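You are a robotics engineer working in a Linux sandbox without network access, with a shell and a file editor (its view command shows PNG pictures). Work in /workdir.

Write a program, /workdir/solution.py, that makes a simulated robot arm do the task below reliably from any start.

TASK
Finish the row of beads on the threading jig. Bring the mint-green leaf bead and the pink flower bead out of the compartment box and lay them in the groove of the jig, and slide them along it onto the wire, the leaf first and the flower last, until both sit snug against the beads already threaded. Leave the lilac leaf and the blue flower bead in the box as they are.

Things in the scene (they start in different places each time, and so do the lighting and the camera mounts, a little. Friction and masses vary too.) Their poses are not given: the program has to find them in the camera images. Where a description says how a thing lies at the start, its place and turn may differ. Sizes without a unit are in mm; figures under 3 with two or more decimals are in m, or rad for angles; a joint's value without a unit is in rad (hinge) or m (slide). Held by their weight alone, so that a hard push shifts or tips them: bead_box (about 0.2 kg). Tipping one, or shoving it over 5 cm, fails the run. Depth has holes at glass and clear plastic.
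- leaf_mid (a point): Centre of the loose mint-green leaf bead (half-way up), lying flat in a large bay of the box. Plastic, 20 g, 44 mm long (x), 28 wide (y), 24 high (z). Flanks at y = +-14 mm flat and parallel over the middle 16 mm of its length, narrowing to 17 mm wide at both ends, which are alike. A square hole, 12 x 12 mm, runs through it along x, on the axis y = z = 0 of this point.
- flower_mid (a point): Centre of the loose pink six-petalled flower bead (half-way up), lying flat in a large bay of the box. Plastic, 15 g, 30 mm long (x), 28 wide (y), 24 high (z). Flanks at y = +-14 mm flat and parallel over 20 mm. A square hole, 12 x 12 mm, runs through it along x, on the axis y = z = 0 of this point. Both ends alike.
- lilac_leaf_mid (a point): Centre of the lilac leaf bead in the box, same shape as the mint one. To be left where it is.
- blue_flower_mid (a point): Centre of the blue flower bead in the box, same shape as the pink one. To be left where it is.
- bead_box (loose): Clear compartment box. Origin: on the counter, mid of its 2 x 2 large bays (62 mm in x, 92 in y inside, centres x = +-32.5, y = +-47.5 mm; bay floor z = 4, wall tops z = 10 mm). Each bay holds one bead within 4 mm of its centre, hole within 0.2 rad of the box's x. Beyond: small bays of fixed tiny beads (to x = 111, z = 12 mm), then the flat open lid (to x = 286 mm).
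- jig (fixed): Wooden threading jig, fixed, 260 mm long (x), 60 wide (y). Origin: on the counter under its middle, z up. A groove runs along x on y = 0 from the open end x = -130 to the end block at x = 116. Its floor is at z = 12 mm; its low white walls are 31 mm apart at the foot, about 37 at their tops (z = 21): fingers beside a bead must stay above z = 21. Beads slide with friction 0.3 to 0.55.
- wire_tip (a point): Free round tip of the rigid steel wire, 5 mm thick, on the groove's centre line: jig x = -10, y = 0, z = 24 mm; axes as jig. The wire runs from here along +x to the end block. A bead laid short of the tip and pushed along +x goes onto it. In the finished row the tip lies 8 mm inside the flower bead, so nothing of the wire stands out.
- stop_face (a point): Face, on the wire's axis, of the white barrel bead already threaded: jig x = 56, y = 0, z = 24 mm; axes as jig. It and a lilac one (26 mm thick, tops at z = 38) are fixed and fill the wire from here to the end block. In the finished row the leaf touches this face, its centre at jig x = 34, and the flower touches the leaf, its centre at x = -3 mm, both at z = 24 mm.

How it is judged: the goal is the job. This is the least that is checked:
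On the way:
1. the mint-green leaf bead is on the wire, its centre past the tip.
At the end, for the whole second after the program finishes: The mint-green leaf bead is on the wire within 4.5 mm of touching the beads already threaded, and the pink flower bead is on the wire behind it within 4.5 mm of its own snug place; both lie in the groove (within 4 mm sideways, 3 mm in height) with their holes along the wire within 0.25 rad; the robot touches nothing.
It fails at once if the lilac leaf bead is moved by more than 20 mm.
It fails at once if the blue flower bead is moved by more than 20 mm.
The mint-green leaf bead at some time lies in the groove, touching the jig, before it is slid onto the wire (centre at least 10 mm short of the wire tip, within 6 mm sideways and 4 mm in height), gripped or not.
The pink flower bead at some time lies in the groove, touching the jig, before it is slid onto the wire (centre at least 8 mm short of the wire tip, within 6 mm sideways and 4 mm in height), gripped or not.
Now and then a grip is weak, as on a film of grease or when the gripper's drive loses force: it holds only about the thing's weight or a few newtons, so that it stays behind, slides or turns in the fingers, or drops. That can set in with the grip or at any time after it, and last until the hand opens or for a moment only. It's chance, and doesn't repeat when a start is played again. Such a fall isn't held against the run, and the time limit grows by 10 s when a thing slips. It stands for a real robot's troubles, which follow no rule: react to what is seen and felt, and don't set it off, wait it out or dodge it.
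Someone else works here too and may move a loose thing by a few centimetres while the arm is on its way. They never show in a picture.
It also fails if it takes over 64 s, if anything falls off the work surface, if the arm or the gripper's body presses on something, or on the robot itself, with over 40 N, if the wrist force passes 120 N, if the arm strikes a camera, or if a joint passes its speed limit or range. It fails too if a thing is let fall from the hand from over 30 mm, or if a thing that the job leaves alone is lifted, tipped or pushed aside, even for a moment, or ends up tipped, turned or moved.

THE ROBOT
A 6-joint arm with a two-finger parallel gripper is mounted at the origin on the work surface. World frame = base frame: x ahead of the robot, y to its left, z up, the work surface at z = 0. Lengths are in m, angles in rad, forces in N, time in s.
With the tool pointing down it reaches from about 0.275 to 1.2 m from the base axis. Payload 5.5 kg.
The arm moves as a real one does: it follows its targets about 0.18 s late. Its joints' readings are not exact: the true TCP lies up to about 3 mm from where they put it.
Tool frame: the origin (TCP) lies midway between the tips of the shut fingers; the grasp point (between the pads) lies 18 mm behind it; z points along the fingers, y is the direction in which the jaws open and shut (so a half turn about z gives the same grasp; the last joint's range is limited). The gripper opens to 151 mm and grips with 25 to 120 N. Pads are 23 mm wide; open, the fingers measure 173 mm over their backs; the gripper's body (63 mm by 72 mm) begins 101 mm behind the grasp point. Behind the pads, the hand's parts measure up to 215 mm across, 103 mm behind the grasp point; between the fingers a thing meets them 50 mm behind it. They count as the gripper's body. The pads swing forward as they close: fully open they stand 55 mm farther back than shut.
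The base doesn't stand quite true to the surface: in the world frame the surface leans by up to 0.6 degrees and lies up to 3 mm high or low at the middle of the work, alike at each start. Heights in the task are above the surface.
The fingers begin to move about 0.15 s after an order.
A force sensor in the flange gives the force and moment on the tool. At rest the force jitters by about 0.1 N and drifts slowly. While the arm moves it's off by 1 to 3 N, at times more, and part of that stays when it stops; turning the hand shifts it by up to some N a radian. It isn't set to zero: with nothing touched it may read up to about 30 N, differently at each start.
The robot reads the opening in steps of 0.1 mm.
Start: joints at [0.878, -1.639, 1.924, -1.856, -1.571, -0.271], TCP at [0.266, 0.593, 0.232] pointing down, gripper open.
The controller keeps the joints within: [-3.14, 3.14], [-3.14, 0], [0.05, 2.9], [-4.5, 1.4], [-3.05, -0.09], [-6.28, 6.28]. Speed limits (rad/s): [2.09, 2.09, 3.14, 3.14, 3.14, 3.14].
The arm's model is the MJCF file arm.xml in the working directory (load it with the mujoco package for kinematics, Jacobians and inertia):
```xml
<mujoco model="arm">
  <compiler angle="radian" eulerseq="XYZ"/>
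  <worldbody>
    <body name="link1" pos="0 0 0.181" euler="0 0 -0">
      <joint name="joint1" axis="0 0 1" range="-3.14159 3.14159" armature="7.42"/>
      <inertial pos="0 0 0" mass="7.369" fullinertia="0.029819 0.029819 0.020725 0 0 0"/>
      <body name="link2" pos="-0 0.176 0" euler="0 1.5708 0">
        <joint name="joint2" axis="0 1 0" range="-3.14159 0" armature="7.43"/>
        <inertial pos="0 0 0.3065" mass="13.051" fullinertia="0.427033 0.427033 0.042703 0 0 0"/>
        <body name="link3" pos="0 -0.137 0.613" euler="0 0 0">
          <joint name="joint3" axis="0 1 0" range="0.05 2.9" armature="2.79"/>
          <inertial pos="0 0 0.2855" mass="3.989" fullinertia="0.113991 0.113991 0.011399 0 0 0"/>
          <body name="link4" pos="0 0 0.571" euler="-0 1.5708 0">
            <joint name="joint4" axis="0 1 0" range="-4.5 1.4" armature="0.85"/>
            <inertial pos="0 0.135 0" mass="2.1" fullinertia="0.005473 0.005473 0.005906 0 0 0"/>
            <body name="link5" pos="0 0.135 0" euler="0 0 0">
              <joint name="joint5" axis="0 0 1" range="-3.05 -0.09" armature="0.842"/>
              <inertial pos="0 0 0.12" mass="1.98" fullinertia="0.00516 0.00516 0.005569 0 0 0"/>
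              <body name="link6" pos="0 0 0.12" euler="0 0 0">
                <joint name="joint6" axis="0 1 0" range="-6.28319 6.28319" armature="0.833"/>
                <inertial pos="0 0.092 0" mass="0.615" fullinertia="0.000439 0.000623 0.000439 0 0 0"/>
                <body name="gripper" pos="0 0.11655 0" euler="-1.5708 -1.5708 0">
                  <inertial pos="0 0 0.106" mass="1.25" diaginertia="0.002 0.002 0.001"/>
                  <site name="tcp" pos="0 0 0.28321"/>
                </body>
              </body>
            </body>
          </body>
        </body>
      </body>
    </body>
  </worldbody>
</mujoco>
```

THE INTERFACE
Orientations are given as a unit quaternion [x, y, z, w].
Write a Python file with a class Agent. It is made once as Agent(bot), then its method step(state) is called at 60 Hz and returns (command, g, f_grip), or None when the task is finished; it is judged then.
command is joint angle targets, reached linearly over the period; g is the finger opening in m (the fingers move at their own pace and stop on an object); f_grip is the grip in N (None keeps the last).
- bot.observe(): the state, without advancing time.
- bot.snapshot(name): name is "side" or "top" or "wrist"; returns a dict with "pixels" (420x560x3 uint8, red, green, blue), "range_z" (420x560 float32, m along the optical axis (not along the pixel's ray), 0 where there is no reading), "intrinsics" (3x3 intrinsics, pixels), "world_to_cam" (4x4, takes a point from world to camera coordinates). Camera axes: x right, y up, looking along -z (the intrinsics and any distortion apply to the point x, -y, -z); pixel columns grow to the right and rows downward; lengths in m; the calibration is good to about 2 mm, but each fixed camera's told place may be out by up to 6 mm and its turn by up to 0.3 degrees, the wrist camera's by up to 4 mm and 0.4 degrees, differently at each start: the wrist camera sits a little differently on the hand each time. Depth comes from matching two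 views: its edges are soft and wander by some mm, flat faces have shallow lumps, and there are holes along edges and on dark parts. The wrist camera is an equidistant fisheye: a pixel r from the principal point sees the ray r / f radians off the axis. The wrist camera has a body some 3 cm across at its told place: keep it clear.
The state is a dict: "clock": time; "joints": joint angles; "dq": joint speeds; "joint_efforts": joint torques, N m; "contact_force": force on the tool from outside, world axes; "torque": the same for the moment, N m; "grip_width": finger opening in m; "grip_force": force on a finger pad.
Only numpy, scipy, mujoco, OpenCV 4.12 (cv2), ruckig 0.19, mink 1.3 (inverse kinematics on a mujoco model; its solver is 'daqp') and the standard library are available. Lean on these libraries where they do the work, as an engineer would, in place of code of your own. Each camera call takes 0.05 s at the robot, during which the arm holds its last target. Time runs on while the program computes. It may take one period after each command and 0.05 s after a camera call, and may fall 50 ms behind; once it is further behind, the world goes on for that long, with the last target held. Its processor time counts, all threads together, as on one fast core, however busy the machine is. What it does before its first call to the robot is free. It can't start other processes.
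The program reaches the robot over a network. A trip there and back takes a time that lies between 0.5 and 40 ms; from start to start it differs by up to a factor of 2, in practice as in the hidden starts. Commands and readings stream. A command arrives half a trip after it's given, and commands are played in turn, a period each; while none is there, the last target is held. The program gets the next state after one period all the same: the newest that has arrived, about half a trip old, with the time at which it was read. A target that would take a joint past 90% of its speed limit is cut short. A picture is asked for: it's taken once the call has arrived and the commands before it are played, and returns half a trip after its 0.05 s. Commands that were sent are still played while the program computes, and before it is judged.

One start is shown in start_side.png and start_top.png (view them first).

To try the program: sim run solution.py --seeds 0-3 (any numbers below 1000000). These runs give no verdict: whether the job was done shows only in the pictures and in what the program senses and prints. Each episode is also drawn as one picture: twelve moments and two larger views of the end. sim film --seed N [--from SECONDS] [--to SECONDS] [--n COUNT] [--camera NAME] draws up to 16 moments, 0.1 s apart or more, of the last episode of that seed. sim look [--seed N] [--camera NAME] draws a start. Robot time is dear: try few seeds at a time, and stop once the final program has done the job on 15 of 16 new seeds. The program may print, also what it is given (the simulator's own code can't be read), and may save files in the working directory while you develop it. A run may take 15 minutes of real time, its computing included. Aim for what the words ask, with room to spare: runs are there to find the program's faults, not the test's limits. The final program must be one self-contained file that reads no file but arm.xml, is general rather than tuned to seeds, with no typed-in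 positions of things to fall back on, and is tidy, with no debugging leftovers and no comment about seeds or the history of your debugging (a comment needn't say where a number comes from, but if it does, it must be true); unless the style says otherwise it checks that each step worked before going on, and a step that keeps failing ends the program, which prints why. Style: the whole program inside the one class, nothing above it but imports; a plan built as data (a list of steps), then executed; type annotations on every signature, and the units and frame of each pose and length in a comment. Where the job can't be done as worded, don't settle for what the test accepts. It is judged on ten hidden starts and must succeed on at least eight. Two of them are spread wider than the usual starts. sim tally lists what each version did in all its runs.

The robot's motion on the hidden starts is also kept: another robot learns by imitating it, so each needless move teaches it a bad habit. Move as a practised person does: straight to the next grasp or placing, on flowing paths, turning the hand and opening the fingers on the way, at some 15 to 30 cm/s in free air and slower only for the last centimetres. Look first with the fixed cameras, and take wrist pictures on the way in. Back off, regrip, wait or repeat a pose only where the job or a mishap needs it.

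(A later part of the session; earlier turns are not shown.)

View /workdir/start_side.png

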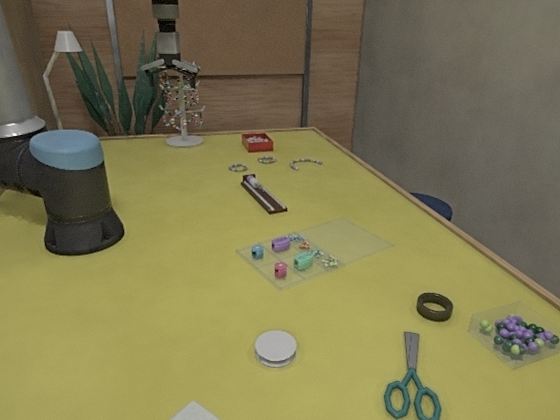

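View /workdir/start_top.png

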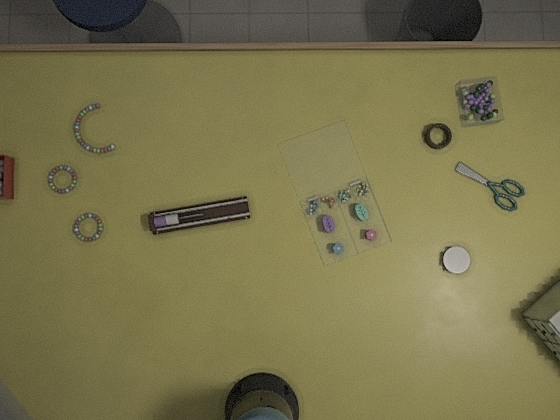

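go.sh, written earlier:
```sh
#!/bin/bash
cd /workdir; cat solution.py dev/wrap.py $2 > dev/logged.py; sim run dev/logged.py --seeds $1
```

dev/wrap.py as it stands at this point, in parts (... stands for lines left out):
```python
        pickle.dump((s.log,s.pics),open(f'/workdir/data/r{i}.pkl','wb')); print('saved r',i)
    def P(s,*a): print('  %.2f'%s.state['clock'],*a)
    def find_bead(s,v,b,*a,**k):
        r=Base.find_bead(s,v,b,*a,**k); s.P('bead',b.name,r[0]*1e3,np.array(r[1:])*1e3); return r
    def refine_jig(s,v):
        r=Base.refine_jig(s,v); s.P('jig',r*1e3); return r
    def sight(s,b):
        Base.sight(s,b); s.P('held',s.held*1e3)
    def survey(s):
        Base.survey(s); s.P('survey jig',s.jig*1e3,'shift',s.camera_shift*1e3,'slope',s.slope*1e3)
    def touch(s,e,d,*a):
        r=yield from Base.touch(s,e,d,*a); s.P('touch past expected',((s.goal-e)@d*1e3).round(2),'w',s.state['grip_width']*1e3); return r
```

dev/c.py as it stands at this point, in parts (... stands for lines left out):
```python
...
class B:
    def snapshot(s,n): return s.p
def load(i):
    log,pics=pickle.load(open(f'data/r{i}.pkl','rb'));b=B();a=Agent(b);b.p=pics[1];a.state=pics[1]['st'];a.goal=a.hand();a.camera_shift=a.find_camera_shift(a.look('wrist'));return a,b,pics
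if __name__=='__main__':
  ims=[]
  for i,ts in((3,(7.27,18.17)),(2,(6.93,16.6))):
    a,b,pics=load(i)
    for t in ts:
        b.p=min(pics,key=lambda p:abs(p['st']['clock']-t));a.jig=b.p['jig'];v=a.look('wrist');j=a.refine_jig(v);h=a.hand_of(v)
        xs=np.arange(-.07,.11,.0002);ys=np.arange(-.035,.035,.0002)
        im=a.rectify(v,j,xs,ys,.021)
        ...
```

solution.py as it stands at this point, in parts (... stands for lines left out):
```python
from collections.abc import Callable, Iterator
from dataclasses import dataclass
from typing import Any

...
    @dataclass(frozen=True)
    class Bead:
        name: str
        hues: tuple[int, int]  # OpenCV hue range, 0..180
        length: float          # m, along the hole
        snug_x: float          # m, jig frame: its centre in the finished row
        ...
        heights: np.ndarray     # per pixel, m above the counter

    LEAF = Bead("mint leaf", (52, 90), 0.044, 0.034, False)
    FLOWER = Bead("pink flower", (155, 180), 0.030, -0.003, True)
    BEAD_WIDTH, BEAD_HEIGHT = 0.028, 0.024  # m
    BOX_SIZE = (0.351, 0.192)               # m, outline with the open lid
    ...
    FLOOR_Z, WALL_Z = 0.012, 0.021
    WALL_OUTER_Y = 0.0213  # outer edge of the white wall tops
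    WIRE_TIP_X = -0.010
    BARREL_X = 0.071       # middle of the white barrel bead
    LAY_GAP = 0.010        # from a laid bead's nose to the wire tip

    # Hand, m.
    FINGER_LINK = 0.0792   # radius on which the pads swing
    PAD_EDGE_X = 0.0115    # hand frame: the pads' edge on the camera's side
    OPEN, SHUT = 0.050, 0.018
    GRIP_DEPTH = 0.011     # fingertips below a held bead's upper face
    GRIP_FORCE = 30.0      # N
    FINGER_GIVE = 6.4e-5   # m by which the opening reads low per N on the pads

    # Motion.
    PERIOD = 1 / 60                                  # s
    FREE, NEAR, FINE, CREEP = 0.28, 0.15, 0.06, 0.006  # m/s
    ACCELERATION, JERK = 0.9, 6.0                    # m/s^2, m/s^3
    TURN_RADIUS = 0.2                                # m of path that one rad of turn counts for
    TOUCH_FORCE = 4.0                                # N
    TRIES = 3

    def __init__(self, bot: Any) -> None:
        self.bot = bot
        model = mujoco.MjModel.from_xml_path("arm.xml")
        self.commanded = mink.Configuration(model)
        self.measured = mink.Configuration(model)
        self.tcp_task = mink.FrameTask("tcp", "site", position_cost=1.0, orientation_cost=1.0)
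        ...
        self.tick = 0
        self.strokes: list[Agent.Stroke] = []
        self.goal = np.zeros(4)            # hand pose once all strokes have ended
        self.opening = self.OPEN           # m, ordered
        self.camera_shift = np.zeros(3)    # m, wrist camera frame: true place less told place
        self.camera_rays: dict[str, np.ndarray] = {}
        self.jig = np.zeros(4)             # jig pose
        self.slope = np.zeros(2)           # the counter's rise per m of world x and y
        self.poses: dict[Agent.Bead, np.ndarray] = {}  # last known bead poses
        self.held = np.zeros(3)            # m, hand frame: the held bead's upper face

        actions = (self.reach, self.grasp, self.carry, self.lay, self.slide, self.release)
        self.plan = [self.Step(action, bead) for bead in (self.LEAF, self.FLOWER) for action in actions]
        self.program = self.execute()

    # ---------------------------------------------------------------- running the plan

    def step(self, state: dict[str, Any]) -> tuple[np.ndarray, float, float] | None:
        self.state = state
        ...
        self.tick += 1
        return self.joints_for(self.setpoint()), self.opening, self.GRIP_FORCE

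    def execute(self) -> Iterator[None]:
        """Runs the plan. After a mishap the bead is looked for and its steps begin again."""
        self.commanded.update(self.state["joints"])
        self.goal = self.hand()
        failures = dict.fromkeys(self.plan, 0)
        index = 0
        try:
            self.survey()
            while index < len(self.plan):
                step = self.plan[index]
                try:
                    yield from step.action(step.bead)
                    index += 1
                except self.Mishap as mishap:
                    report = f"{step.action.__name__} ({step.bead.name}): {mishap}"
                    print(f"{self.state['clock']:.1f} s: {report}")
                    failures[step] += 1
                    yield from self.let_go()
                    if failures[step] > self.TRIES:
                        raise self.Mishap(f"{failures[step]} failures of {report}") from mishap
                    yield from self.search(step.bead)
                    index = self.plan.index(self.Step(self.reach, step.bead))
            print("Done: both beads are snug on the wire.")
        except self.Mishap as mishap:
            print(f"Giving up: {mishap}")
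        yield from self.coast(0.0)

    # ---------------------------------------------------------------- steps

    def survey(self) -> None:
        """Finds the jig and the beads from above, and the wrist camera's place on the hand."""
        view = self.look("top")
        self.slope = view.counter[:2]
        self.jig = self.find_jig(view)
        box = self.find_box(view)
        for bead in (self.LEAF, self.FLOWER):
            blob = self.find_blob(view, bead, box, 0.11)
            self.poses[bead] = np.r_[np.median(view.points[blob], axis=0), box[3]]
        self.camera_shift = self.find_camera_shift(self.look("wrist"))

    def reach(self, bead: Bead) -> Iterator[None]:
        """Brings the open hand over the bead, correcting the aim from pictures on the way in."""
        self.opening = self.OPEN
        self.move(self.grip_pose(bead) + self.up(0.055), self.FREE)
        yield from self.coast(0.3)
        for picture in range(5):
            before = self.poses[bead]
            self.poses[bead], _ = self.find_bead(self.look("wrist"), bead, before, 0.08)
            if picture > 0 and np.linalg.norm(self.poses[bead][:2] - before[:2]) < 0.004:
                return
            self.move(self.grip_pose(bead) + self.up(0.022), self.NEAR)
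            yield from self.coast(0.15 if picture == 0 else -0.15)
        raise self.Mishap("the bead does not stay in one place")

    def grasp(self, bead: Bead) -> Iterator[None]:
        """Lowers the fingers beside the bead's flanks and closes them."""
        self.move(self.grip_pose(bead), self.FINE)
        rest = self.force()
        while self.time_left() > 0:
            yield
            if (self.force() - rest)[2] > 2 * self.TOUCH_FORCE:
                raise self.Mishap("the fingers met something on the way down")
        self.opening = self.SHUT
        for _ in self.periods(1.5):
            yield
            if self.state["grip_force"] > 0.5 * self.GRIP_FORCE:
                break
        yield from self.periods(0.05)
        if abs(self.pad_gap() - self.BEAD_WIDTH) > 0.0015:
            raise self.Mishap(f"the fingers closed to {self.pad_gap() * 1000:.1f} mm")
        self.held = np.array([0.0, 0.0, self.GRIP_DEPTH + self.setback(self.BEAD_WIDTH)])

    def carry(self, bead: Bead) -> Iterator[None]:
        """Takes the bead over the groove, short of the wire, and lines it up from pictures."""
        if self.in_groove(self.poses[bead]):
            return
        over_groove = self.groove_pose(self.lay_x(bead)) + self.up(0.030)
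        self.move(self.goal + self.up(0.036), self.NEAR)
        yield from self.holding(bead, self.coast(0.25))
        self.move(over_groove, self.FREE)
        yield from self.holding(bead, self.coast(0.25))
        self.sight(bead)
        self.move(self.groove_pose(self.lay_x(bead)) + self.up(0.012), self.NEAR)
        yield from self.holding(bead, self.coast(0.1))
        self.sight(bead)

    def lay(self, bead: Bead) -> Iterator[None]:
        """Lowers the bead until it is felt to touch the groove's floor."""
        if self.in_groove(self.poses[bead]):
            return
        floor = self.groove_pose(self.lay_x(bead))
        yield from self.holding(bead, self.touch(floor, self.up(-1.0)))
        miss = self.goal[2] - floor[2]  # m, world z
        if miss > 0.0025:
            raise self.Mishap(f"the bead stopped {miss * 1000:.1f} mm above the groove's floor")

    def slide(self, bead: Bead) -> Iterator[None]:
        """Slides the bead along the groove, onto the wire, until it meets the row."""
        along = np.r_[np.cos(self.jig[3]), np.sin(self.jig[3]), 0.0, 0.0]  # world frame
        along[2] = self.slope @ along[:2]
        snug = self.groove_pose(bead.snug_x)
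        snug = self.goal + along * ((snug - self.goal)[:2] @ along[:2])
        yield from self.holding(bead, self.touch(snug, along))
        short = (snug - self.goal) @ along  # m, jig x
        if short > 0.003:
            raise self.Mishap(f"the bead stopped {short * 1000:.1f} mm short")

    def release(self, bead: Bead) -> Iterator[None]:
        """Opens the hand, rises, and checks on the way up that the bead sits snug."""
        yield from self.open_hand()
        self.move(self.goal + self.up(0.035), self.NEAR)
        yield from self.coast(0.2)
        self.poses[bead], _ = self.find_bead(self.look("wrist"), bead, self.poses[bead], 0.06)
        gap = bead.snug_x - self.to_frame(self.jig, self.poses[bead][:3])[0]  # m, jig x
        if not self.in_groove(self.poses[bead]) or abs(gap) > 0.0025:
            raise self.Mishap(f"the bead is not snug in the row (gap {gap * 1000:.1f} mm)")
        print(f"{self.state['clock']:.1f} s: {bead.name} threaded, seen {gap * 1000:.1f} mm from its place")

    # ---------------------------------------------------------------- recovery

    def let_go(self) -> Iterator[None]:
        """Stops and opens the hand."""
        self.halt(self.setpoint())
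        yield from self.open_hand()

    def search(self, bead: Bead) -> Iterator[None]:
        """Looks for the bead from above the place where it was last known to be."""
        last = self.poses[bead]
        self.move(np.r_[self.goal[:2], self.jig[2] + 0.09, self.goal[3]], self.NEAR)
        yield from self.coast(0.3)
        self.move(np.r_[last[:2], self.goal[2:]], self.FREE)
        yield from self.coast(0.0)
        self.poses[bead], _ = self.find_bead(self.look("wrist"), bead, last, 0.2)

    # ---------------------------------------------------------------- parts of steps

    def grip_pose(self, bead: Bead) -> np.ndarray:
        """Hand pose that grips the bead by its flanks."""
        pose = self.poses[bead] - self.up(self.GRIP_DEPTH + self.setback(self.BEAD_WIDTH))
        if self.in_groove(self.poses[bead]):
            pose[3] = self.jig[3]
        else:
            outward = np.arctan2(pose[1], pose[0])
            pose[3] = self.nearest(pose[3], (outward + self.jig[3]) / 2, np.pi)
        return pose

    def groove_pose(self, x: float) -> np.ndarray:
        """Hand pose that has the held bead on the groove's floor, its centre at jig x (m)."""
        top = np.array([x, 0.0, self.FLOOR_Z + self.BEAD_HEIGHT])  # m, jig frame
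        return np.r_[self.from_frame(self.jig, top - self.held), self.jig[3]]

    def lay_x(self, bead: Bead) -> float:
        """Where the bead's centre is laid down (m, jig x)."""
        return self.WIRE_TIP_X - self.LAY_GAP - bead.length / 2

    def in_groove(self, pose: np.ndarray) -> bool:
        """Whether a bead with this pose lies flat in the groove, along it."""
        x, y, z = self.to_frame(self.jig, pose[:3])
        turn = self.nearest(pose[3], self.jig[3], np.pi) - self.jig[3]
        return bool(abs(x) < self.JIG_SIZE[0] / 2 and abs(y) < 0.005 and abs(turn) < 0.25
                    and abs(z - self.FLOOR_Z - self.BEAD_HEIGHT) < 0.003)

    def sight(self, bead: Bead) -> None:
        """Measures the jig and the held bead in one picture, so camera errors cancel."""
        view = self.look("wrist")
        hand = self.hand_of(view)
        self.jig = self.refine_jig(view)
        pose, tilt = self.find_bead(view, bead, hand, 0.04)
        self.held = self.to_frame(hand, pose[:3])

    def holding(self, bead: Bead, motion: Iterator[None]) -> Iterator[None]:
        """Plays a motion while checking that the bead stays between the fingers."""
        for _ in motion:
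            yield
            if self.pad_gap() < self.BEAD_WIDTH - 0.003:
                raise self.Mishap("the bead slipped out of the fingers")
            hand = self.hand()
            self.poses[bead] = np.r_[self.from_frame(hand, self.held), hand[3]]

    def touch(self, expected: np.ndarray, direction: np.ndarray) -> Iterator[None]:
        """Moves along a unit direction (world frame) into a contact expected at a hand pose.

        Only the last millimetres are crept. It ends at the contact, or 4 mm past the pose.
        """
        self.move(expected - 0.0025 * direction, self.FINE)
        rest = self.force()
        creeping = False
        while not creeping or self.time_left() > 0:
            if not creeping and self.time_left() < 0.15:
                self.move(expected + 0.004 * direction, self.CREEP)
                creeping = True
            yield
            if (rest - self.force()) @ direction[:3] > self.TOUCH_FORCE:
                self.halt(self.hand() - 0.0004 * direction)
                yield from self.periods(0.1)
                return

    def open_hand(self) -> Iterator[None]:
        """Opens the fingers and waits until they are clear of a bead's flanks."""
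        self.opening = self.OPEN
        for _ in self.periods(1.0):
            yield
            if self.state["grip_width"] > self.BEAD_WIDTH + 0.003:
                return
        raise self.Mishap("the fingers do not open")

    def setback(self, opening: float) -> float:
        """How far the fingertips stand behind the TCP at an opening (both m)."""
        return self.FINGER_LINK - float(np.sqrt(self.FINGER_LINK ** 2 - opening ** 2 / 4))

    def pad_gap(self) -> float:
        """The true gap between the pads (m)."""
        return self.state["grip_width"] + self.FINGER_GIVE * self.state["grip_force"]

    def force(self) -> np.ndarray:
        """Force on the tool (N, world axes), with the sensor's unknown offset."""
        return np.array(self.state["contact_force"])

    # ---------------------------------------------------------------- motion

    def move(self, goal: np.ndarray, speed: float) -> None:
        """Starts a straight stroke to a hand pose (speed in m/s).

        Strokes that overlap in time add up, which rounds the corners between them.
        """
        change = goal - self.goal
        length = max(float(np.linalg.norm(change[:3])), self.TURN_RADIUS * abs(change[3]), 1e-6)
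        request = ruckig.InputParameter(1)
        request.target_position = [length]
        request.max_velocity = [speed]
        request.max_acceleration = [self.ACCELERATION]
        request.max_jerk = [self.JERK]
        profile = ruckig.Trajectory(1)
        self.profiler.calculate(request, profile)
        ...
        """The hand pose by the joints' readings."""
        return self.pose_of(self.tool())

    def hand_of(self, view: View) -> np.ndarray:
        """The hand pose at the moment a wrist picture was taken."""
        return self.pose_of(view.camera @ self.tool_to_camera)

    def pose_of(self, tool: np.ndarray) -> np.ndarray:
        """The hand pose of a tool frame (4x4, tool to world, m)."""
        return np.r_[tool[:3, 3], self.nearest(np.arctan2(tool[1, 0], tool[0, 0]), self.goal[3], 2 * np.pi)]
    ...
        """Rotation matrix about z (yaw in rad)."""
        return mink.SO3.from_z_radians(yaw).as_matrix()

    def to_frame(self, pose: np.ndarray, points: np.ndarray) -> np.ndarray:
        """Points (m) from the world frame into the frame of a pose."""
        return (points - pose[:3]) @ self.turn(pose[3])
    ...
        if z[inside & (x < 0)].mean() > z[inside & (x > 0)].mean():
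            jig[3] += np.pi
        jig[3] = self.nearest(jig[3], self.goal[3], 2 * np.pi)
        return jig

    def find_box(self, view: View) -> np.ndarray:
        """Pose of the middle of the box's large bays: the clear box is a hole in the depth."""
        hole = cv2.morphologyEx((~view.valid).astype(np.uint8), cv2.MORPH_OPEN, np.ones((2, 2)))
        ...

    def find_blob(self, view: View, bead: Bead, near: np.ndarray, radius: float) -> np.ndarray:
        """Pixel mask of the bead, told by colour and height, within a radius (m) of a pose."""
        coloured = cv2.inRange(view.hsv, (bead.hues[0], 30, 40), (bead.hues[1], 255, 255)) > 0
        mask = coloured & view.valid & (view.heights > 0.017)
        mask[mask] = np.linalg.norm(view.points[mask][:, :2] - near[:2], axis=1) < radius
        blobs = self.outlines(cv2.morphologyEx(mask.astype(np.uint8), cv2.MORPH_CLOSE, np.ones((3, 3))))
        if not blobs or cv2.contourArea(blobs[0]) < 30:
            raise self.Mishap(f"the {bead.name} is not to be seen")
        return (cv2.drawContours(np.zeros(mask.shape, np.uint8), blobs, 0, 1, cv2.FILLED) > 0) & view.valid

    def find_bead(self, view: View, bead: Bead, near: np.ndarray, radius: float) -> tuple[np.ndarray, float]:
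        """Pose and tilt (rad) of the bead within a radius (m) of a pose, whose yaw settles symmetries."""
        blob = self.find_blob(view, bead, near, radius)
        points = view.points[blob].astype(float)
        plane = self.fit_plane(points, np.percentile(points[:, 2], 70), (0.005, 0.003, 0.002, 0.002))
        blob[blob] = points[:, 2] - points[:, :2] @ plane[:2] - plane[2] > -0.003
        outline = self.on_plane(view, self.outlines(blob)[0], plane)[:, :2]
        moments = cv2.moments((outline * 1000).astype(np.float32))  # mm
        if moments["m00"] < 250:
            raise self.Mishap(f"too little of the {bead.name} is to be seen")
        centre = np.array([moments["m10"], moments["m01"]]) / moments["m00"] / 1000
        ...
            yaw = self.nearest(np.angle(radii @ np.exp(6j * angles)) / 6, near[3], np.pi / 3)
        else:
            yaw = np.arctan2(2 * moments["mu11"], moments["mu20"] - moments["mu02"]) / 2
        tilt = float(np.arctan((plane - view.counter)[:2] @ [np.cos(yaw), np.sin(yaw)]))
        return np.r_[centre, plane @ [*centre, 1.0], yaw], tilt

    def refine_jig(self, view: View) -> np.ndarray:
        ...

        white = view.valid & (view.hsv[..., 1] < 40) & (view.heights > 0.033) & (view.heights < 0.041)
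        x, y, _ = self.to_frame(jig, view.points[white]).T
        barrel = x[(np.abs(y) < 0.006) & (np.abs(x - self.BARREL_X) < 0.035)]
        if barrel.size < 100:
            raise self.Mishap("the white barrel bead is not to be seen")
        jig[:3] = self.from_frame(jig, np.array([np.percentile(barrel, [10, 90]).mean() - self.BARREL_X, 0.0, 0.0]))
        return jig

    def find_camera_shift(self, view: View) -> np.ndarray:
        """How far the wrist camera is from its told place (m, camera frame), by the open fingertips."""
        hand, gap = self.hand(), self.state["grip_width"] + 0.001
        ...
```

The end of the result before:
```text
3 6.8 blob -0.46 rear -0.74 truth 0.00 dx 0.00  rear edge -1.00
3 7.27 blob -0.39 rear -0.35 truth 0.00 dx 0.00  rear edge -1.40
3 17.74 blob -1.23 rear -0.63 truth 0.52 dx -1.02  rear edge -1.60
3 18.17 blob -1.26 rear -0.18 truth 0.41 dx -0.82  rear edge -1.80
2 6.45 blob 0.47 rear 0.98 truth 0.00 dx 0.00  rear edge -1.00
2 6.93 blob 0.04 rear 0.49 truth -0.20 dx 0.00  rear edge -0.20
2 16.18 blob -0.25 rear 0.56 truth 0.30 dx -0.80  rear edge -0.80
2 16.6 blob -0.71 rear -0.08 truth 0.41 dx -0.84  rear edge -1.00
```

```bash
cd /workdir; python - <<'E'
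s=open('solution.py').read()
def between(a,b,new):
    global s
    i=s.index(a);j=s.index(b,i);s=s[:i]+new+s[j:]
def rep(a,b):
    global s
    assert s.count(a)==1,(a,s.count(a));s=s.replace(a,b)
rep('from collections.abc import Callable, Iterator\nfrom dataclasses import dataclass','from collections.abc import Callable, Generator, Iterator\nfrom dataclasses import dataclass, replace')
rep('''hues: tuple[int, int]  # OpenCV hue range, 0..180''','''hues: tuple[int, int]  # OpenCV hue range; it wraps round at 180''')
rep('(155, 180)','(155, 182)')
between('    BARREL_X =','    LAY_GAP','    STOP_X = 0.056         # face of the white barrel bead\n')
between('    # Hand, m.','    def __init__','''    # Hand, m.
    FINGER_LINK = 0.0792      # radius on which the pads swing
    FINGER_THICKNESS = 0.011
    PAD_EDGE_X = 0.0115       # hand frame: the pads' edge on the camera's side
    OPEN, NARROW, SHUT = 0.050, 0.036, 0.018
    GRIP_DEPTH = 0.011        # fingertips below a held bead's upper face
    GRIP_FORCE = 30.0         # N
    FINGER_GIVE = 6.4e-5      # m by which the opening reads low per N on the pads

    # Motion.
    PERIOD = 1 / 60                                    # s
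    FREE, NEAR, FINE, CREEP = 0.28, 0.15, 0.07, 0.009  # m/s
    ACCELERATION, JERK = 0.9, 6.0                      # m/s^2, m/s^3
    TURN_RADIUS = 0.2                                  # m of path that one rad of turn counts for
    TOUCH_FORCE = 3.5                                  # N
    YIELD_RATE = 0.0002                                # m/s per N of side load beyond TOUCH_FORCE
    MAX_TILT = 0.08                                    # rad: a bead tilted more may miss the wire
    RETRIES = 3

''')
between('        self.camera_shift = np.zeros(3)','        actions =','''        self.camera_shift = np.zeros(3)    # m, wrist camera frame: true place less told place
        self.tool_to_camera = np.eye(4)    # m, tool frame to wrist camera frame
        self.camera_rays: dict[str, np.ndarray] = {}  # per pixel, camera frame, per m of depth
        self.jig = np.zeros(4)             # jig pose
        self.jig_sighted = False           # whether the wrist camera has measured that pose
        self.slope = np.zeros(2)           # the counter's rise per m of world x and y
        self.poses: dict[Agent.Bead, np.ndarray] = {}  # last known bead poses
        self.grip_depth = self.GRIP_DEPTH  # m, for the coming grasp
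        self.held = np.zeros(3)            # m, hand frame: middle of the held bead's upper face
        self.held_width = self.BEAD_WIDTH  # m, across the pads
        self.held_tilt = 0.0               # rad, nose up

''')
between('    def execute(self)','    # ---------------------------------------------------------------- parts of steps','''    def execute(self) -> Iterator[None]:
        """Runs the plan, taking it up again at the right step after a mishap."""
        self.commanded.update(self.state["joints"])
        self.goal = self.hand()
        failures = dict.fromkeys(self.plan, 0)
        index = 0
        try:
            self.survey()
            while index < len(self.plan):
                step = self.plan[index]
                try:
                    yield from step.action(step.bead)
                    index += 1
                except self.Mishap as mishap:
                    report = f"{step.action.__name__} ({step.bead.name}): {mishap}"
                    print(f"{self.state['clock']:.1f} s: {report}")
                    failures[step] += 1
                    if failures[step] > self.RETRIES:
                        raise self.Mishap(f"{failures[step]} failures of {report}") from mishap
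                    index = self.plan.index((yield from self.recover(step)))
            print("Done: both beads are snug on the wire.")
        except self.Mishap as mishap:
            self.halt(self.setpoint())
            print(f"Giving up: {mishap}")
        yield from self.coast(0.0)

    def recover(self, failed: Step) -> Generator[None, None, Step]:
        """Gets the hand into a safe state after a failed step; returns the step to go on with."""
        if failed.action == self.carry and self.gripping():
            yield from self.coast(-0.2)
            return failed
        self.halt(self.setpoint())
        yield from self.open_hand()
        self.move(np.r_[self.goal[:2], max(self.goal[2], self.jig[2] + 0.07), self.goal[3]], self.NEAR)
        yield from self.coast(0.2)
        if failed.action == self.reach:
            yield from self.search(failed.bead)
        return self.Step(self.reach, failed.bead)

    def search(self, bead: Bead) -> Iterator[None]:
        """Looks for a lost bead from high up, with the hand drawn back out of the picture."""
        last = self.poses[bead]
        self.move(self.backed(np.r_[last[:2], self.jig[2] + 0.18, self.goal[3]], 0.09), self.FREE)
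        yield from self.coast(0.0)
        self.poses[bead] = np.r_[self.find_bead(self.look("wrist"), bead, last, 0.25)[0][:3], last[3]]

    # ---------------------------------------------------------------- steps

    def survey(self) -> None:
        """Finds the jig and the beads from above, and the wrist camera's place on the hand."""
        view = self.look("top")
        self.slope = view.counter[:2]
        # This camera's idea of the counter's height is poorer than the nominal z = 0.
        self.jig = self.find_jig(view) * [1, 1, 0, 1]
        box = self.find_box(view)
        for bead in (self.LEAF, self.FLOWER):
            blob = self.find_blob(view, bead, box, 0.11)
            self.poses[bead] = np.r_[np.median(view.points[blob][:, :2], axis=0), np.median(view.heights[blob]), box[3]]
        self.calibrate(self.look("wrist"))

    def reach(self, bead: Bead) -> Iterator[None]:
        """Brings the open hand over the bead, correcting the aim from pictures on the way in."""
        known = self.poses[bead]
        self.opening, self.grip_depth = self.OPEN, self.GRIP_DEPTH
        # Coming in along the camera's line of sight keeps the bead clear of the fingers in the picture.
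        self.move(self.backed(self.grip_pose(bead), 0.025) + self.up(0.06), self.FREE)
        yield from self.coast(0.2)
        view = self.look("wrist")
        self.poses[bead], _ = self.find_bead(view, bead, known, 0.10)
        self.fit_fingers(view, bead)
        for remaining in (0.15, -0.15, -0.15):  # s; a bead that has shifted gets a longer look
            aim = self.poses[bead]
            self.move(self.grip_pose(bead) + self.up(0.022), self.NEAR)
            yield from self.coast(remaining)
            self.poses[bead], _ = self.find_bead(self.look("wrist"), bead, np.r_[aim[:3], known[3]], 0.08)
            if np.linalg.norm(self.poses[bead][:3] - aim[:3]) < 0.006:
                return
        raise self.Mishap("the bead does not stay in one place")

    def grasp(self, bead: Bead) -> Iterator[None]:
        """Lowers the fingers beside the bead's flanks, closes them, and checks the width held."""
        self.move(self.grip_pose(bead), self.FINE)
        rest = self.force()
        while self.time_left() > 0:
            yield
            if (self.force() - rest)[2] > 2 * self.TOUCH_FORCE:
                self.halt(self.hand() + self.up(0.008))
                raise self.Mishap("the fingers met something on the way down")
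        self.opening = self.SHUT
        for _ in self.periods(0.8):
            yield
            if self.state["grip_force"] > 0.8 * self.GRIP_FORCE:
                break
        yield from self.periods(0.05)
        self.held_width = self.pad_gap()
        self.held = np.array([0.0, 0.0, self.grip_depth + self.setback(self.BEAD_WIDTH)])
        self.held_tilt = 0.0
        if self.held_width > self.BEAD_WIDTH + 0.001:
            # The pads are not on the flanks: the hole must run along another pair of petals.
            self.poses[bead][3] += 1.4 * bead.petalled
        if not self.BEAD_HEIGHT - 0.001 < self.held_width <= self.BEAD_WIDTH + 0.001:
            raise self.Mishap(f"the fingers closed to {self.held_width * 1000:.1f} mm")

    def carry(self, bead: Bead) -> Iterator[None]:
        """Takes the bead over the groove, short of the wire, and lines it up from pictures."""
        if self.in_groove(self.poses[bead]):
            return
        over_groove = self.groove_pose(self.lay_x(bead)) + self.up(0.030)
        self.move(np.r_[self.goal[:2], max(self.goal[2], over_groove[2]), self.goal[3]], self.NEAR)
        yield from self.holding(bead, self.coast(0.25))
        self.move(over_groove, self.FREE)
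        yield from self.holding(bead, self.coast(0.2))
        self.sight(bead)
        self.move(self.groove_pose(self.lay_x(bead)) + self.up(0.016), self.NEAR)
        yield from self.holding(bead, self.coast(0.12))
        self.sight(bead)

    def lay(self, bead: Bead) -> Iterator[None]:
        """Lowers the bead onto the groove's floor, feeling its way past the walls."""
        if self.in_groove(self.poses[bead]):
            self.move(self.goal + self.up(0.0005), self.CREEP)  # the closing pads press it down
            return
        sag = bead.length / 2 * abs(np.sin(self.held_tilt))  # m by which a tilted bead's end hangs lower
        left = np.r_[self.turn(self.jig[3])[:, 1], 0.0]      # world frame: the jig's y axis
        rest = self.force()
        for _ in range(4):
            floor = self.groove_pose(self.lay_x(bead)) + self.up(sag)
            felt = yield from self.touch(bead, floor, self.up(-1.0))
            if abs(self.held_tilt) > self.MAX_TILT:
                raise self.Mishap("the bead has turned in the fingers and needs a new grip")
            if not felt:
                # A weak grip slides without a jolt, so look whether the bead is down.
                self.sight(bead)
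                if self.in_groove(self.poses[bead]):
                    return
            elif self.goal[2] - floor[2] < 0.0025:
                return
            else:
                nudge = np.clip((self.force() - rest) @ left[:3] * 0.0004, -0.001, 0.001)  # m, jig y
                self.held[1] -= nudge
                self.move(self.goal + nudge * left, self.FINE)
                yield from self.holding(bead, self.coast(-0.1))
        raise self.Mishap("the bead does not go down into the groove")

    def slide(self, bead: Bead) -> Iterator[None]:
        """Slides the bead along the groove, onto the wire, until it meets the row."""
        along = np.r_[self.turn(self.jig[3])[:, 0], 0.0]  # world frame: the jig's x axis
        along[2] = self.slope @ along[:2]
        for _ in range(2):
            snug = self.goal + along * ((self.groove_pose(bead.snug_x) - self.goal)[:2] @ along[:2])
            yield from self.touch(bead, snug, along)
            short = (snug - self.goal) @ along  # m, jig x
            if short < 0.003:
                return
        raise self.Mishap(f"the bead is stuck {short * 1000:.1f} mm short of its place")

    def release(self, bead: Bead) -> Iterator[None]:
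        """Opens the hand, rises, and checks on the way up that the bead sits snug."""
        yield from self.open_hand()
        self.move(self.goal + self.up(0.035), self.NEAR)
        yield from self.coast(0.2)
        self.poses[bead], _ = self.find_bead(self.look("wrist"), bead, self.poses[bead], 0.10)
        gap = bead.snug_x - self.to_frame(self.jig, self.poses[bead][:3])[0]  # m, jig x
        if not self.in_groove(self.poses[bead]) or abs(gap) > 0.0025:
            raise self.Mishap(f"the bead is not snug in the row (gap {gap * 1000:.1f} mm)")
        print(f"{self.state['clock']:.1f} s: {bead.name} threaded, seen {abs(gap) * 1000:.1f} mm from its place")

''')
between('    def grip_pose(self','    def lay_x(','''    def grip_pose(self, bead: Bead) -> np.ndarray:
        """Hand pose that grips the bead by its flanks; in the groove, on the centre line."""
        pose = self.poses[bead].copy()
        if self.in_groove(pose):
            pose = np.r_[self.from_frame(self.jig, self.to_frame(self.jig, pose[:3]) * [1, 0, 1]), self.jig[3]]
        else:
            outward = np.arctan2(pose[1], pose[0])
            pose[3] = self.nearest(pose[3], (outward + self.jig[3]) / 2, np.pi)
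        return pose - self.up(self.grip_depth + self.setback(self.BEAD_WIDTH))

    def groove_pose(self, x: float) -> np.ndarray:
        """Hand pose that has the held bead on the groove's floor, its centre at jig x (m)."""
        height = self.BEAD_WIDTH + self.BEAD_HEIGHT - self.held_width  # m; more if it fell on a flank
        top = np.array([x, 0.0, self.FLOOR_Z + height])  # m, jig frame
        return np.r_[self.from_frame(self.jig, top - self.held), self.jig[3]]

''')
between('    def in_groove(self','    def open_hand(','''    def in_groove(self, pose: np.ndarray) -> bool:
        """Whether a bead with this pose lies on the groove's floor, along it."""
        x, y, z = self.to_frame(self.jig, pose[:3])
        turn = self.nearest(pose[3], self.jig[3], np.pi) - self.jig[3]
        return bool(self.jig_sighted and abs(x) < self.JIG_SIZE[0] / 2 and abs(y) < 0.005 and abs(turn) < 0.25
                    and self.BEAD_HEIGHT - 0.003 < z - self.FLOOR_Z < self.BEAD_WIDTH + 0.002)

    def fit_fingers(self, view: View, bead: Bead) -> None:
        """Picks an opening and a grip depth at which the fingers miss what lies beside the bead."""
        pose = self.poses[bead]
        own = self.find_blob(view, bead, pose, 0.04) | (view.valid & (view.points[..., 2] > pose[2] + 0.03))
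        others = view.valid & (view.heights > 0.008) & (cv2.dilate(own.astype(np.uint8), np.ones((9, 9))) == 0)
        x, y, z = self.to_frame(pose, view.points[others]).T  # m, bead frame
        for opening, least_depth in ((self.OPEN, 0.009), (self.NARROW, 0.005)):
            beside = (np.abs(x) < self.PAD_EDGE_X + 0.002) & (np.abs(y) < opening / 2 + self.FINGER_THICKNESS + 0.002)
            levels = np.sort(z[beside])[:-15]  # the highest few may be noise
            depth = min(self.GRIP_DEPTH, -levels[-1] - 0.003) if levels.size else self.GRIP_DEPTH
            if depth >= least_depth:
                self.opening, self.grip_depth = opening, float(depth)
                return
        raise self.Mishap("there is no room for the fingers beside the bead")

    def sight(self, bead: Bead) -> None:
        """Measures the jig and the held bead in one picture, so that camera errors cancel."""
        view = self.look("wrist")
        hand = self.pose_of(view.camera @ self.tool_to_camera)
        self.jig, self.jig_sighted = self.refine_jig(view), True
        pose, rise = self.find_bead(view, bead, hand, 0.04)
        self.poses[bead] = np.r_[pose[:3], hand[3]]
        self.held_tilt = float(np.arctan(rise @ self.turn(hand[3])[:2, 0]))
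        # Sideways the jaws centre the bead better than the picture can tell.
        self.held[[0, 2]] = self.to_frame(hand, pose[:3])[[0, 2]]

    def holding(self, bead: Bead, motion: Iterator[None]) -> Iterator[None]:
        """Plays a motion while checking that the bead stays between the fingers."""
        for _ in motion:
            yield
            self.check_grip(bead)

    def check_grip(self, bead: Bead) -> None:
        """Keeps track of the held bead's pose, and notices when it is gone."""
        if not self.gripping():
            raise self.Mishap("the bead slipped out of the fingers")
        hand = self.hand()
        self.poses[bead] = np.r_[self.from_frame(hand, self.held), hand[3]]

    def touch(self, bead: Bead, expected: np.ndarray, direction: np.ndarray) -> Generator[None, None, bool]:
        """Moves the held bead along a unit direction (world frame) to a contact expected at a hand pose.

        Only the last millimetres are crept, and the hand yields to side loads. It ends at the
        contact or 2 mm past the pose, and returns whether a contact was felt.
        """
        if (expected - self.goal) @ direction > 0.002:
            self.move(expected - 0.002 * direction, self.FINE)
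        rest = recent = self.force()
        aside = np.zeros(4)  # change of the hand pose by yielding
        creeping = False
        while not creeping or self.time_left() > -0.2:
            if not creeping and self.time_left() < 0.12:
                self.move(expected + aside + 0.002 * direction, self.CREEP)
                creeping = True
            yield
            self.check_grip(bead)
            force = self.force()
            if (recent - force) @ direction[:3] > self.TOUCH_FORCE:
                self.halt(self.hand() - 0.0003 * direction)
                yield from self.periods(0.1)
                return True
            recent = recent + 0.05 * (force - recent)  # follows the sensor's slow wander
            side = np.r_[force - rest, 0.0]
            side -= direction * (side @ direction)
            give = side * max(0.0, 1 - self.TOUCH_FORCE / (np.linalg.norm(side) + 1e-9)) * self.YIELD_RATE * self.PERIOD
            aside += give
            self.goal = self.goal + give
        return False

''')
rep('''        self.opening = self.OPEN
        for _ in self.periods(1.0):
            yield
            if self.state["grip_width"] > self.BEAD_WIDTH + 0.003:''','''        self.opening = self.NARROW if self.grip_depth < self.GRIP_DEPTH else self.OPEN
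        for _ in self.periods(1.5):
            yield
            if self.pad_gap() > self.BEAD_WIDTH + 0.003 and self.state["grip_force"] < 1.0:''')
rep('''    def pad_gap(self)''','''    def gripping(self) -> bool:
        """Whether the fingers are still held apart by the bead."""
        return self.pad_gap() > self.held_width - 0.003

    def pad_gap(self)''')
between('    def hand_of(','    def pose_of','')
rep('''    def to_frame(self''','''    def backed(self, pose: np.ndarray, distance: float) -> np.ndarray:
        """A hand pose drawn back by a distance (m) along its own -x, away from the camera's side."""
        return np.r_[self.from_frame(pose, np.array([-distance, 0.0, 0.0])), pose[3]]

    def to_frame(self''')
rep('''        coloured = cv2.inRange(view.hsv, (bead.hues[0], 30, 40), (bead.hues[1], 255, 255)) > 0
        mask = coloured & view.valid & (view.heights > 0.017)
''','''        hue, saturation, value = cv2.split(view.hsv)
        coloured = (hue.astype(np.int16) - bead.hues[0]) % 180 <= bead.hues[1] - bead.hues[0]
        mask = coloured & (saturation > 30) & (value > 40) & view.valid & (view.heights > 0.017)
''')
rep('''-> tuple[np.ndarray, float]:
        """Pose and tilt (rad) of the bead within a radius (m) of a pose, whose yaw settles symmetries."""''','''-> tuple[np.ndarray, np.ndarray]:
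        """Pose of the bead, and its upper face's rise per m of world x and y against the counter.

        It is looked for within a radius (m) of a pose, whose yaw also settles which petals are the ends.
        """''')
rep("blob[blob] = points[:, 2] - points[:, :2] @ plane[:2] - plane[2] > -0.003","blob[blob] = np.abs(points[:, 2] - points[:, :2] @ plane[:2] - plane[2]) < 0.0025")
rep('''        outline = self.on_plane(view, self.outlines(blob)[0], plane)[:, :2]
''','''        face = cv2.morphologyEx(blob.astype(np.uint8), cv2.MORPH_CLOSE, np.ones((3, 3)))
        outline = self.on_plane(view, self.outlines(face)[0], plane)[:, :2]
''')
rep('moments["m00"] < 250','moments["m00"] < 100')
rep('''        tilt = float(np.arctan((plane - view.counter)[:2] @ [np.cos(yaw), np.sin(yaw)]))
        return np.r_[centre, plane @ [*centre, 1.0], yaw], tilt''','''        return np.r_[centre, plane @ [*centre, 1.0], yaw], (plane - view.counter)[:2]''')
between('        barrel = x[','        return jig\n\n    def find_camera_shift','''        barrel = x[(np.abs(y) < 0.006) & (np.abs(x - self.STOP_X) < 0.05)]
        if barrel.size < 100:
            raise self.Mishap("the white barrel bead is not to be seen")
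        jig[:3] = self.from_frame(jig, np.array([np.sort(barrel)[15] - self.STOP_X, 0.0, 0.0]))
''')
s=s[:s.index('    def find_camera_shift')]+'''    def calibrate(self, view: View) -> None:
        """Finds the wrist camera's true place on the hand from where it sees the open fingertips."""
        on_hand = cv2.dilate((view.valid & (view.heights > 0.1)).astype(np.uint8), np.ones((7, 7))) > 0
        backdrop = np.median(view.rgb[::5, ::5][~on_hand[::5, ::5]], axis=0).astype(np.uint8)
        view = replace(view, rgb=np.where(on_hand[..., None], view.rgb, backdrop))
        hand, gap = self.hand(), self.state["grip_width"] + 0.001  # m; the pads look 1 mm wider apart
        tips_z = self.setback(self.state["grip_width"])            # m, hand frame
        xs, out = np.arange(0.0, 0.019, 0.0001), np.arange(-0.009, 0.014, 0.0001)  # m; out: outward of the pad
        corners = []  # m, hand frame: each fingertip's inner corner on the camera's side
        for side in (1, -1):
            green = cv2.GaussianBlur(self.rectify(view, hand, xs, side * (gap / 2 + out), tips_z)[..., 1], (0, 0), 4)
            finger = self.outlines(green < 0.6 * backdrop[1])
            if not finger:
                raise self.Mishap("the fingertips are not to be seen")
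            column, row = max(finger[0][:, 0], key=lambda pixel: pixel[1] - pixel[0])
            x = xs[np.argmax(np.gradient(green[:, column + 40:column + 70].mean(axis=1))[:row + 20])]
            y = out[np.argmin(np.gradient(green[max(row - 70, 0):row - 20].mean(axis=0)))]
            corners.append([x, side * (gap / 2 + y), tips_z])
        told = self.to_frame(hand, view.camera[:3, 3])
        scale = gap / (corners[0][1] - corners[1][1])
        camera = view.camera.copy()
        camera[:3, 3] = self.from_frame(hand, [self.PAD_EDGE_X, 0.0, tips_z] + (told - np.mean(corners, axis=0)) * scale)
        self.camera_shift = camera[:3, :3].T @ (camera[:3, 3] - view.camera[:3, 3])
        self.tool_to_camera = np.linalg.inv(camera) @ self.tool()
'''
open('solution.py','w').write(s)
w=open('dev/wrap.py').read()
w=w.replace("np.array(r[1:])*1e3","r[1]*1e3").replace("def touch(s,e,d,*a):","def touch(s,b,e,d):").replace("Base.touch(s,e,d,*a); s.P('touch past expected',","Base.touch(s,b,e,d); s.P('touch',r,'past expected',").replace("s.state['grip_width']*1e3)","round(s.pad_gap()*1e3,1),round(s.state['grip_force'],1))").replace("s.P('held',s.held*1e3)","s.P('held',s.held*1e3,round(s.held_tilt,3))")
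w+='''    def fit_fingers(s,v,b):
        Base.fit_fingers(s,v,b)
        if s.opening!=s.OPEN or s.grip_depth!=s.GRIP_DEPTH: s.P('fingers',s.opening,s.grip_depth)
'''
open('dev/wrap.py','w').write(w)
c=open('dev/c.py').read().replace("a.camera_shift=a.find_camera_shift(a.look('wrist'))","a.calibrate(a.look('wrist'))").replace("a.hand_of(v)","a.pose_of(v.camera@a.tool_to_camera)");open('dev/c.py','w').write(c)
E
cd dev; cat > e.py <<'E'
from c import *
for i in (2,3):
    a,b,pics=load(i);print(a.camera_shift*1e3)
E
cd ..; python dev/e.py && dev/go.sh 2-5
```

```text
[ 4.   2.1 -0.5]
[ 0.3  3.  -1. ]
seed 2: ran (21.06 s)
  peaks (forces smoothed over 0.04 s; joint_speed as a share of its limit): {'wrist_N': 11.3, 'joint_speed': 0.3}
  printed:
      0.00 survey jig [ 642.7  116.5    0.  1291. ] shift [0.6 3.4 0.9] slope [-2.  -3.7]
      3.92 bead mint leaf [ 613.1 -333.3   27.4   -1.2] [ -6.1 -10.3]
      4.46 bead mint leaf [ 613.2 -332.8   27.2  -17.8] [-1.2 -6.1]
      7.52 jig [ 638.   114.3   -2.7 1297.4]
      7.52 bead mint leaf [ 630.2   37.5   65.4 1169.9] [4.5 2.8]
      7.52 held [ 1.1  0.  11.7] 0.004
      7.91 jig [ 638.   114.9   -2.5 1297.5]
      7.91 bead mint leaf [ 630.    74.4   60.  1337.9] [13.7  1.2]
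      7.91 held [ 1.1  0.  11.7] 0.005
      8.80 touch True past expected -0.49 w 28.0 31.5
      10.63 touch True past expected 0.67 w 28.0 31.2
      11.22 bead mint leaf [ 647.8  148.2   33.2 1322.8] [4.7 2.9]
    11.2 s: mint leaf threaded, seen 0.7 mm from its place
      13.01 bead pink flower [ 544.6 -245.2   27.7   24.7] [-35.  -27.8]
      13.54 bead pink flower [ 541.5 -246.    27.5  189.8] [-20.2  10.2]
      16.50 jig [ 638.3  115.5   -2.7 1299.6]
      16.50 bead pink flower [ 619.6   43.9   63.  1198.8] [ 8.1 -8.9]
      16.50 held [ 0.8  0.  11.7] -0.005
      16.87 jig [ 638.1  115.4   -2.5 1297. ]
      16.87 bead pink flower [ 628.7   79.7   59.2 1297.7] [16.3 -9.5]
      16.87 held [ 0.8  0.  11.8] -0.005
      17.76 touch True past expected -0.51 w 28.1 31.1
      18.91 touch True past expected 0.25 w 28.1 30.7
      19.49 bead pink flower [ 637.5  112.3   33.4 1308.8] [0.8 1.9]
    19.5 s: pink flower threaded, seen 0.1 mm from its place
    Done: both beads are snug on the wire.
    saved r 7
seed 3: ran (22.37 s)
  peaks (forces smoothed over 0.04 s; joint_speed as a share of its limit): {'wrist_N': 13.81, 'joint_speed': 0.37}
  printed:
      0.00 survey jig [ 449.8  215.7   -0.  1365.7] shift [ 1.5  0.7 -2.2] slope [-5.4 -7.3]
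      4.01 bead mint leaf [ 483.8 -390.8   27.1   91.6] [ 1.9 -5.3]
      4.55 bead mint leaf [ 484.1 -390.3   27.3  121.8] [-5.2 -3.2]
      8.17 jig [ 452.   213.1   -2.8 1362.7]
      8.17 bead mint leaf [ 445.4  137.5   65.4 1294.1] [11.1  2.6]
      8.17 held [ 1.5  0.  11.7] 0.006
      8.56 jig [ 451.9  213.7   -2.6 1364.7]
      8.56 bead mint leaf [ 442.5  172.9   59.9 1401.3] [11.5  4.3]
      8.56 held [ 1.3  0.  11.7] 0.007
      9.43 touch True past expected -0.7 w 28.1 31.2
      11.23 touch True past expected 0.48 w 28.1 31.2
      11.82 bead mint leaf [ 459.5  247.    33.2 1364.1] [-0.5  8.7]
    11.8 s: mint leaf threaded, seen 0.2 mm from its place
      14.07 bead pink flower [ 472.3 -292.1   26.9  267.7] [-14.6  -9.6]
      14.62 bead pink flower [ 472.7 -291.8   27.2  267.4] [-10.   -6.5]
      17.87 jig [ 452.2  213.8   -2.8 1361.5]
      17.87 bead pink flower [ 448.5  138.9   62.8 1231.8] [ 7.8 -7.3]
      17.87 held [ 1.   0.  11.8] -0.005
      18.23 jig [ 452.   214.    -2.6 1363.2]
      18.23 bead pink flower [ 445.6  177.5   59.  1358.3] [ 6.8 -1.4]
      18.23 held [ 0.9  0.  11.8] 0.0
      19.09 touch True past expected -0.89 w 28.2 31.4
      20.23 touch True past expected 0.14 w 28.2 31.3
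      20.81 bead pink flower [ 451.6  210.6   33.6 1351.7] [-14.4  12.3]
    20.8 s: pink flower threaded, seen 0.4 mm from its place
    Done: both beads are snug on the wire.
    saved r 5
seed 4: ran (20.27 s)
  peaks (forces smoothed over 0.04 s; joint_speed as a share of its limit): {'wrist_N': 11.85, 'joint_speed': 0.4}
  printed:
      0.00 survey jig [ 498.7   94.5   -0.  1375.6] shift [ 1.2 -1.1  2.4] slope [-6.9 -4.5]
      3.16 bead mint leaf [ 614.8 -115.3   27.2 -509.8] [-7.7 -7.8]
      3.73 bead mint leaf [ 615.  -115.1   27.1 -511.7] [-4.4  0.4]
      6.68 jig [ 503.7   91.1   -0.7 1373.2]
      6.68 bead mint leaf [ 503.9   36.6   65.4 1192.4] [20.   8.6]
      6.68 held [ 1.   0.  11.5] 0.016
      7.06 jig [ 503.3   91.6   -0.8 1375.7]
      7.06 bead mint leaf [ 492.7   52.4   60.9 1412.7] [21.4  9.5]
      7.06 held [ 1.3  0.  11.5] 0.014
      7.99 touch True past expected -0.19 w 28.0 31.3
      9.84 touch True past expected 0.82 w 28.0 30.8
      10.43 bead mint leaf [ 509.8  125.3   34.9 1407.5] [-1.9  3.2]
    10.4 s: mint leaf threaded, seen 0.4 mm from its place
      12.10 bead pink flower [ 565.6 -197.9   27.8 2574.1] [0.8 4.7]
      12.66 bead pink flower [ 566.  -198.1   27.7 2567.8] [-0.7  3.1]
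      15.66 jig [ 503.7   91.1   -0.8 1373.7]
      15.66 bead pink flower [ 504.2   32.9   64.5 1152.8] [13.5  4.9]
      15.66 held [ 1.1  0.  11.6] 0.01
      16.02 jig [ 503.3   91.4   -0.7 1374. ]
      16.02 bead pink flower [ 497.3   56.2   60.8 1333.7] [9.1 0.2]
      16.02 held [ 0.9  0.  11.6] 0.002
      16.91 touch True past expected -0.52 w 28.1 31.1
      18.11 touch True past expected 0.65 w 28.1 30.7
      18.69 bead pink flower [ 502.6   88.7   35.2 1402. ] [4.9 3.4]
    18.7 s: pink flower threaded, seen 0.2 mm from its place
    Done: both beads are snug on the wire.
    saved r 4
seed 5: ran (18.82 s)
  peaks (forces smoothed over 0.04 s; joint_speed as a share of its limit): {'wrist_N': 15.27, 'joint_speed': 0.32}
  printed:
      0.00 survey jig [ 433.9  183.9   -0.  1294.4] shift [ 0.1 -2.7  0. ] slope [-4.9 -3.5]
      3.05 bead mint leaf [571.7 -81.4  26.1 -21. ] [ 3.1 -5.8]
      3.62 bead mint leaf [571.7 -81.1  26.1 -43.6] [-3.3 -6.7]
      6.18 jig [ 435.5  179.2   -1.9 1288.5]
      6.18 bead mint leaf [ 445.4  112.3   65.4 1086.3] [ 6.2 -1.9]
      6.18 held [ 1.4  0.  11.6] 0.001
      6.58 jig [ 434.6  179.5   -1.8 1289.6]
      6.58 bead mint leaf [ 423.8  141.4   60.  1274.4] [10.4  6.3]
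      6.58 held [ 1.3  0.  11.6] 0.009
      7.47 touch True past expected -0.54 w 28.1 31.4
      9.32 touch True past expected 0.93 w 28.1 31.2
      9.90 bead mint leaf [ 444.8  212.6   33.9 1299.5] [-0.1  5.9]
    9.9 s: mint leaf threaded, seen 0.7 mm from its place
      11.29 bead pink flower [505.  -84.6  26.6 191.8] [-21.6   1.1]
      11.83 bead pink flower [505.9 -84.1  26.7 216.9] [-24.4  13.7]
      14.29 jig [ 435.5  179.9   -1.9 1289.7]
      14.29 bead pink flower [ 439.3  107.2   60.4 1099.4] [-2.  -1.3]
      14.29 held [0.2 0.  8.7] -0.002
      14.62 jig [ 434.8  180.    -1.8 1290.7]
      14.62 bead pink flower [ 426.3  143.    58.1 1260.5] [ 4.6 -1.1]
      14.62 held [0.3 0.  8.7] 0.0
      15.53 touch True past expected -0.69 w 27.9 36.5
      16.64 touch True past expected -0.04 w 27.9 36.5
      17.24 bead pink flower [ 434.   176.6   34.2 1296. ] [-11.4   1.5]
    17.2 s: pink flower threaded, seen 0.5 mm from its place
    Done: both beads are snug on the wire.
    saved r 6
seed 2 drawn, picture: /workdir/pics/film_11_2.png
seed 3 drawn, picture: /workdir/pics/film_11_3.png
seed 4 drawn, picture: /workdir/pics/film_11_4.png
seed 5 drawn, picture: /workdir/pics/film_11_5.png
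4 run
```

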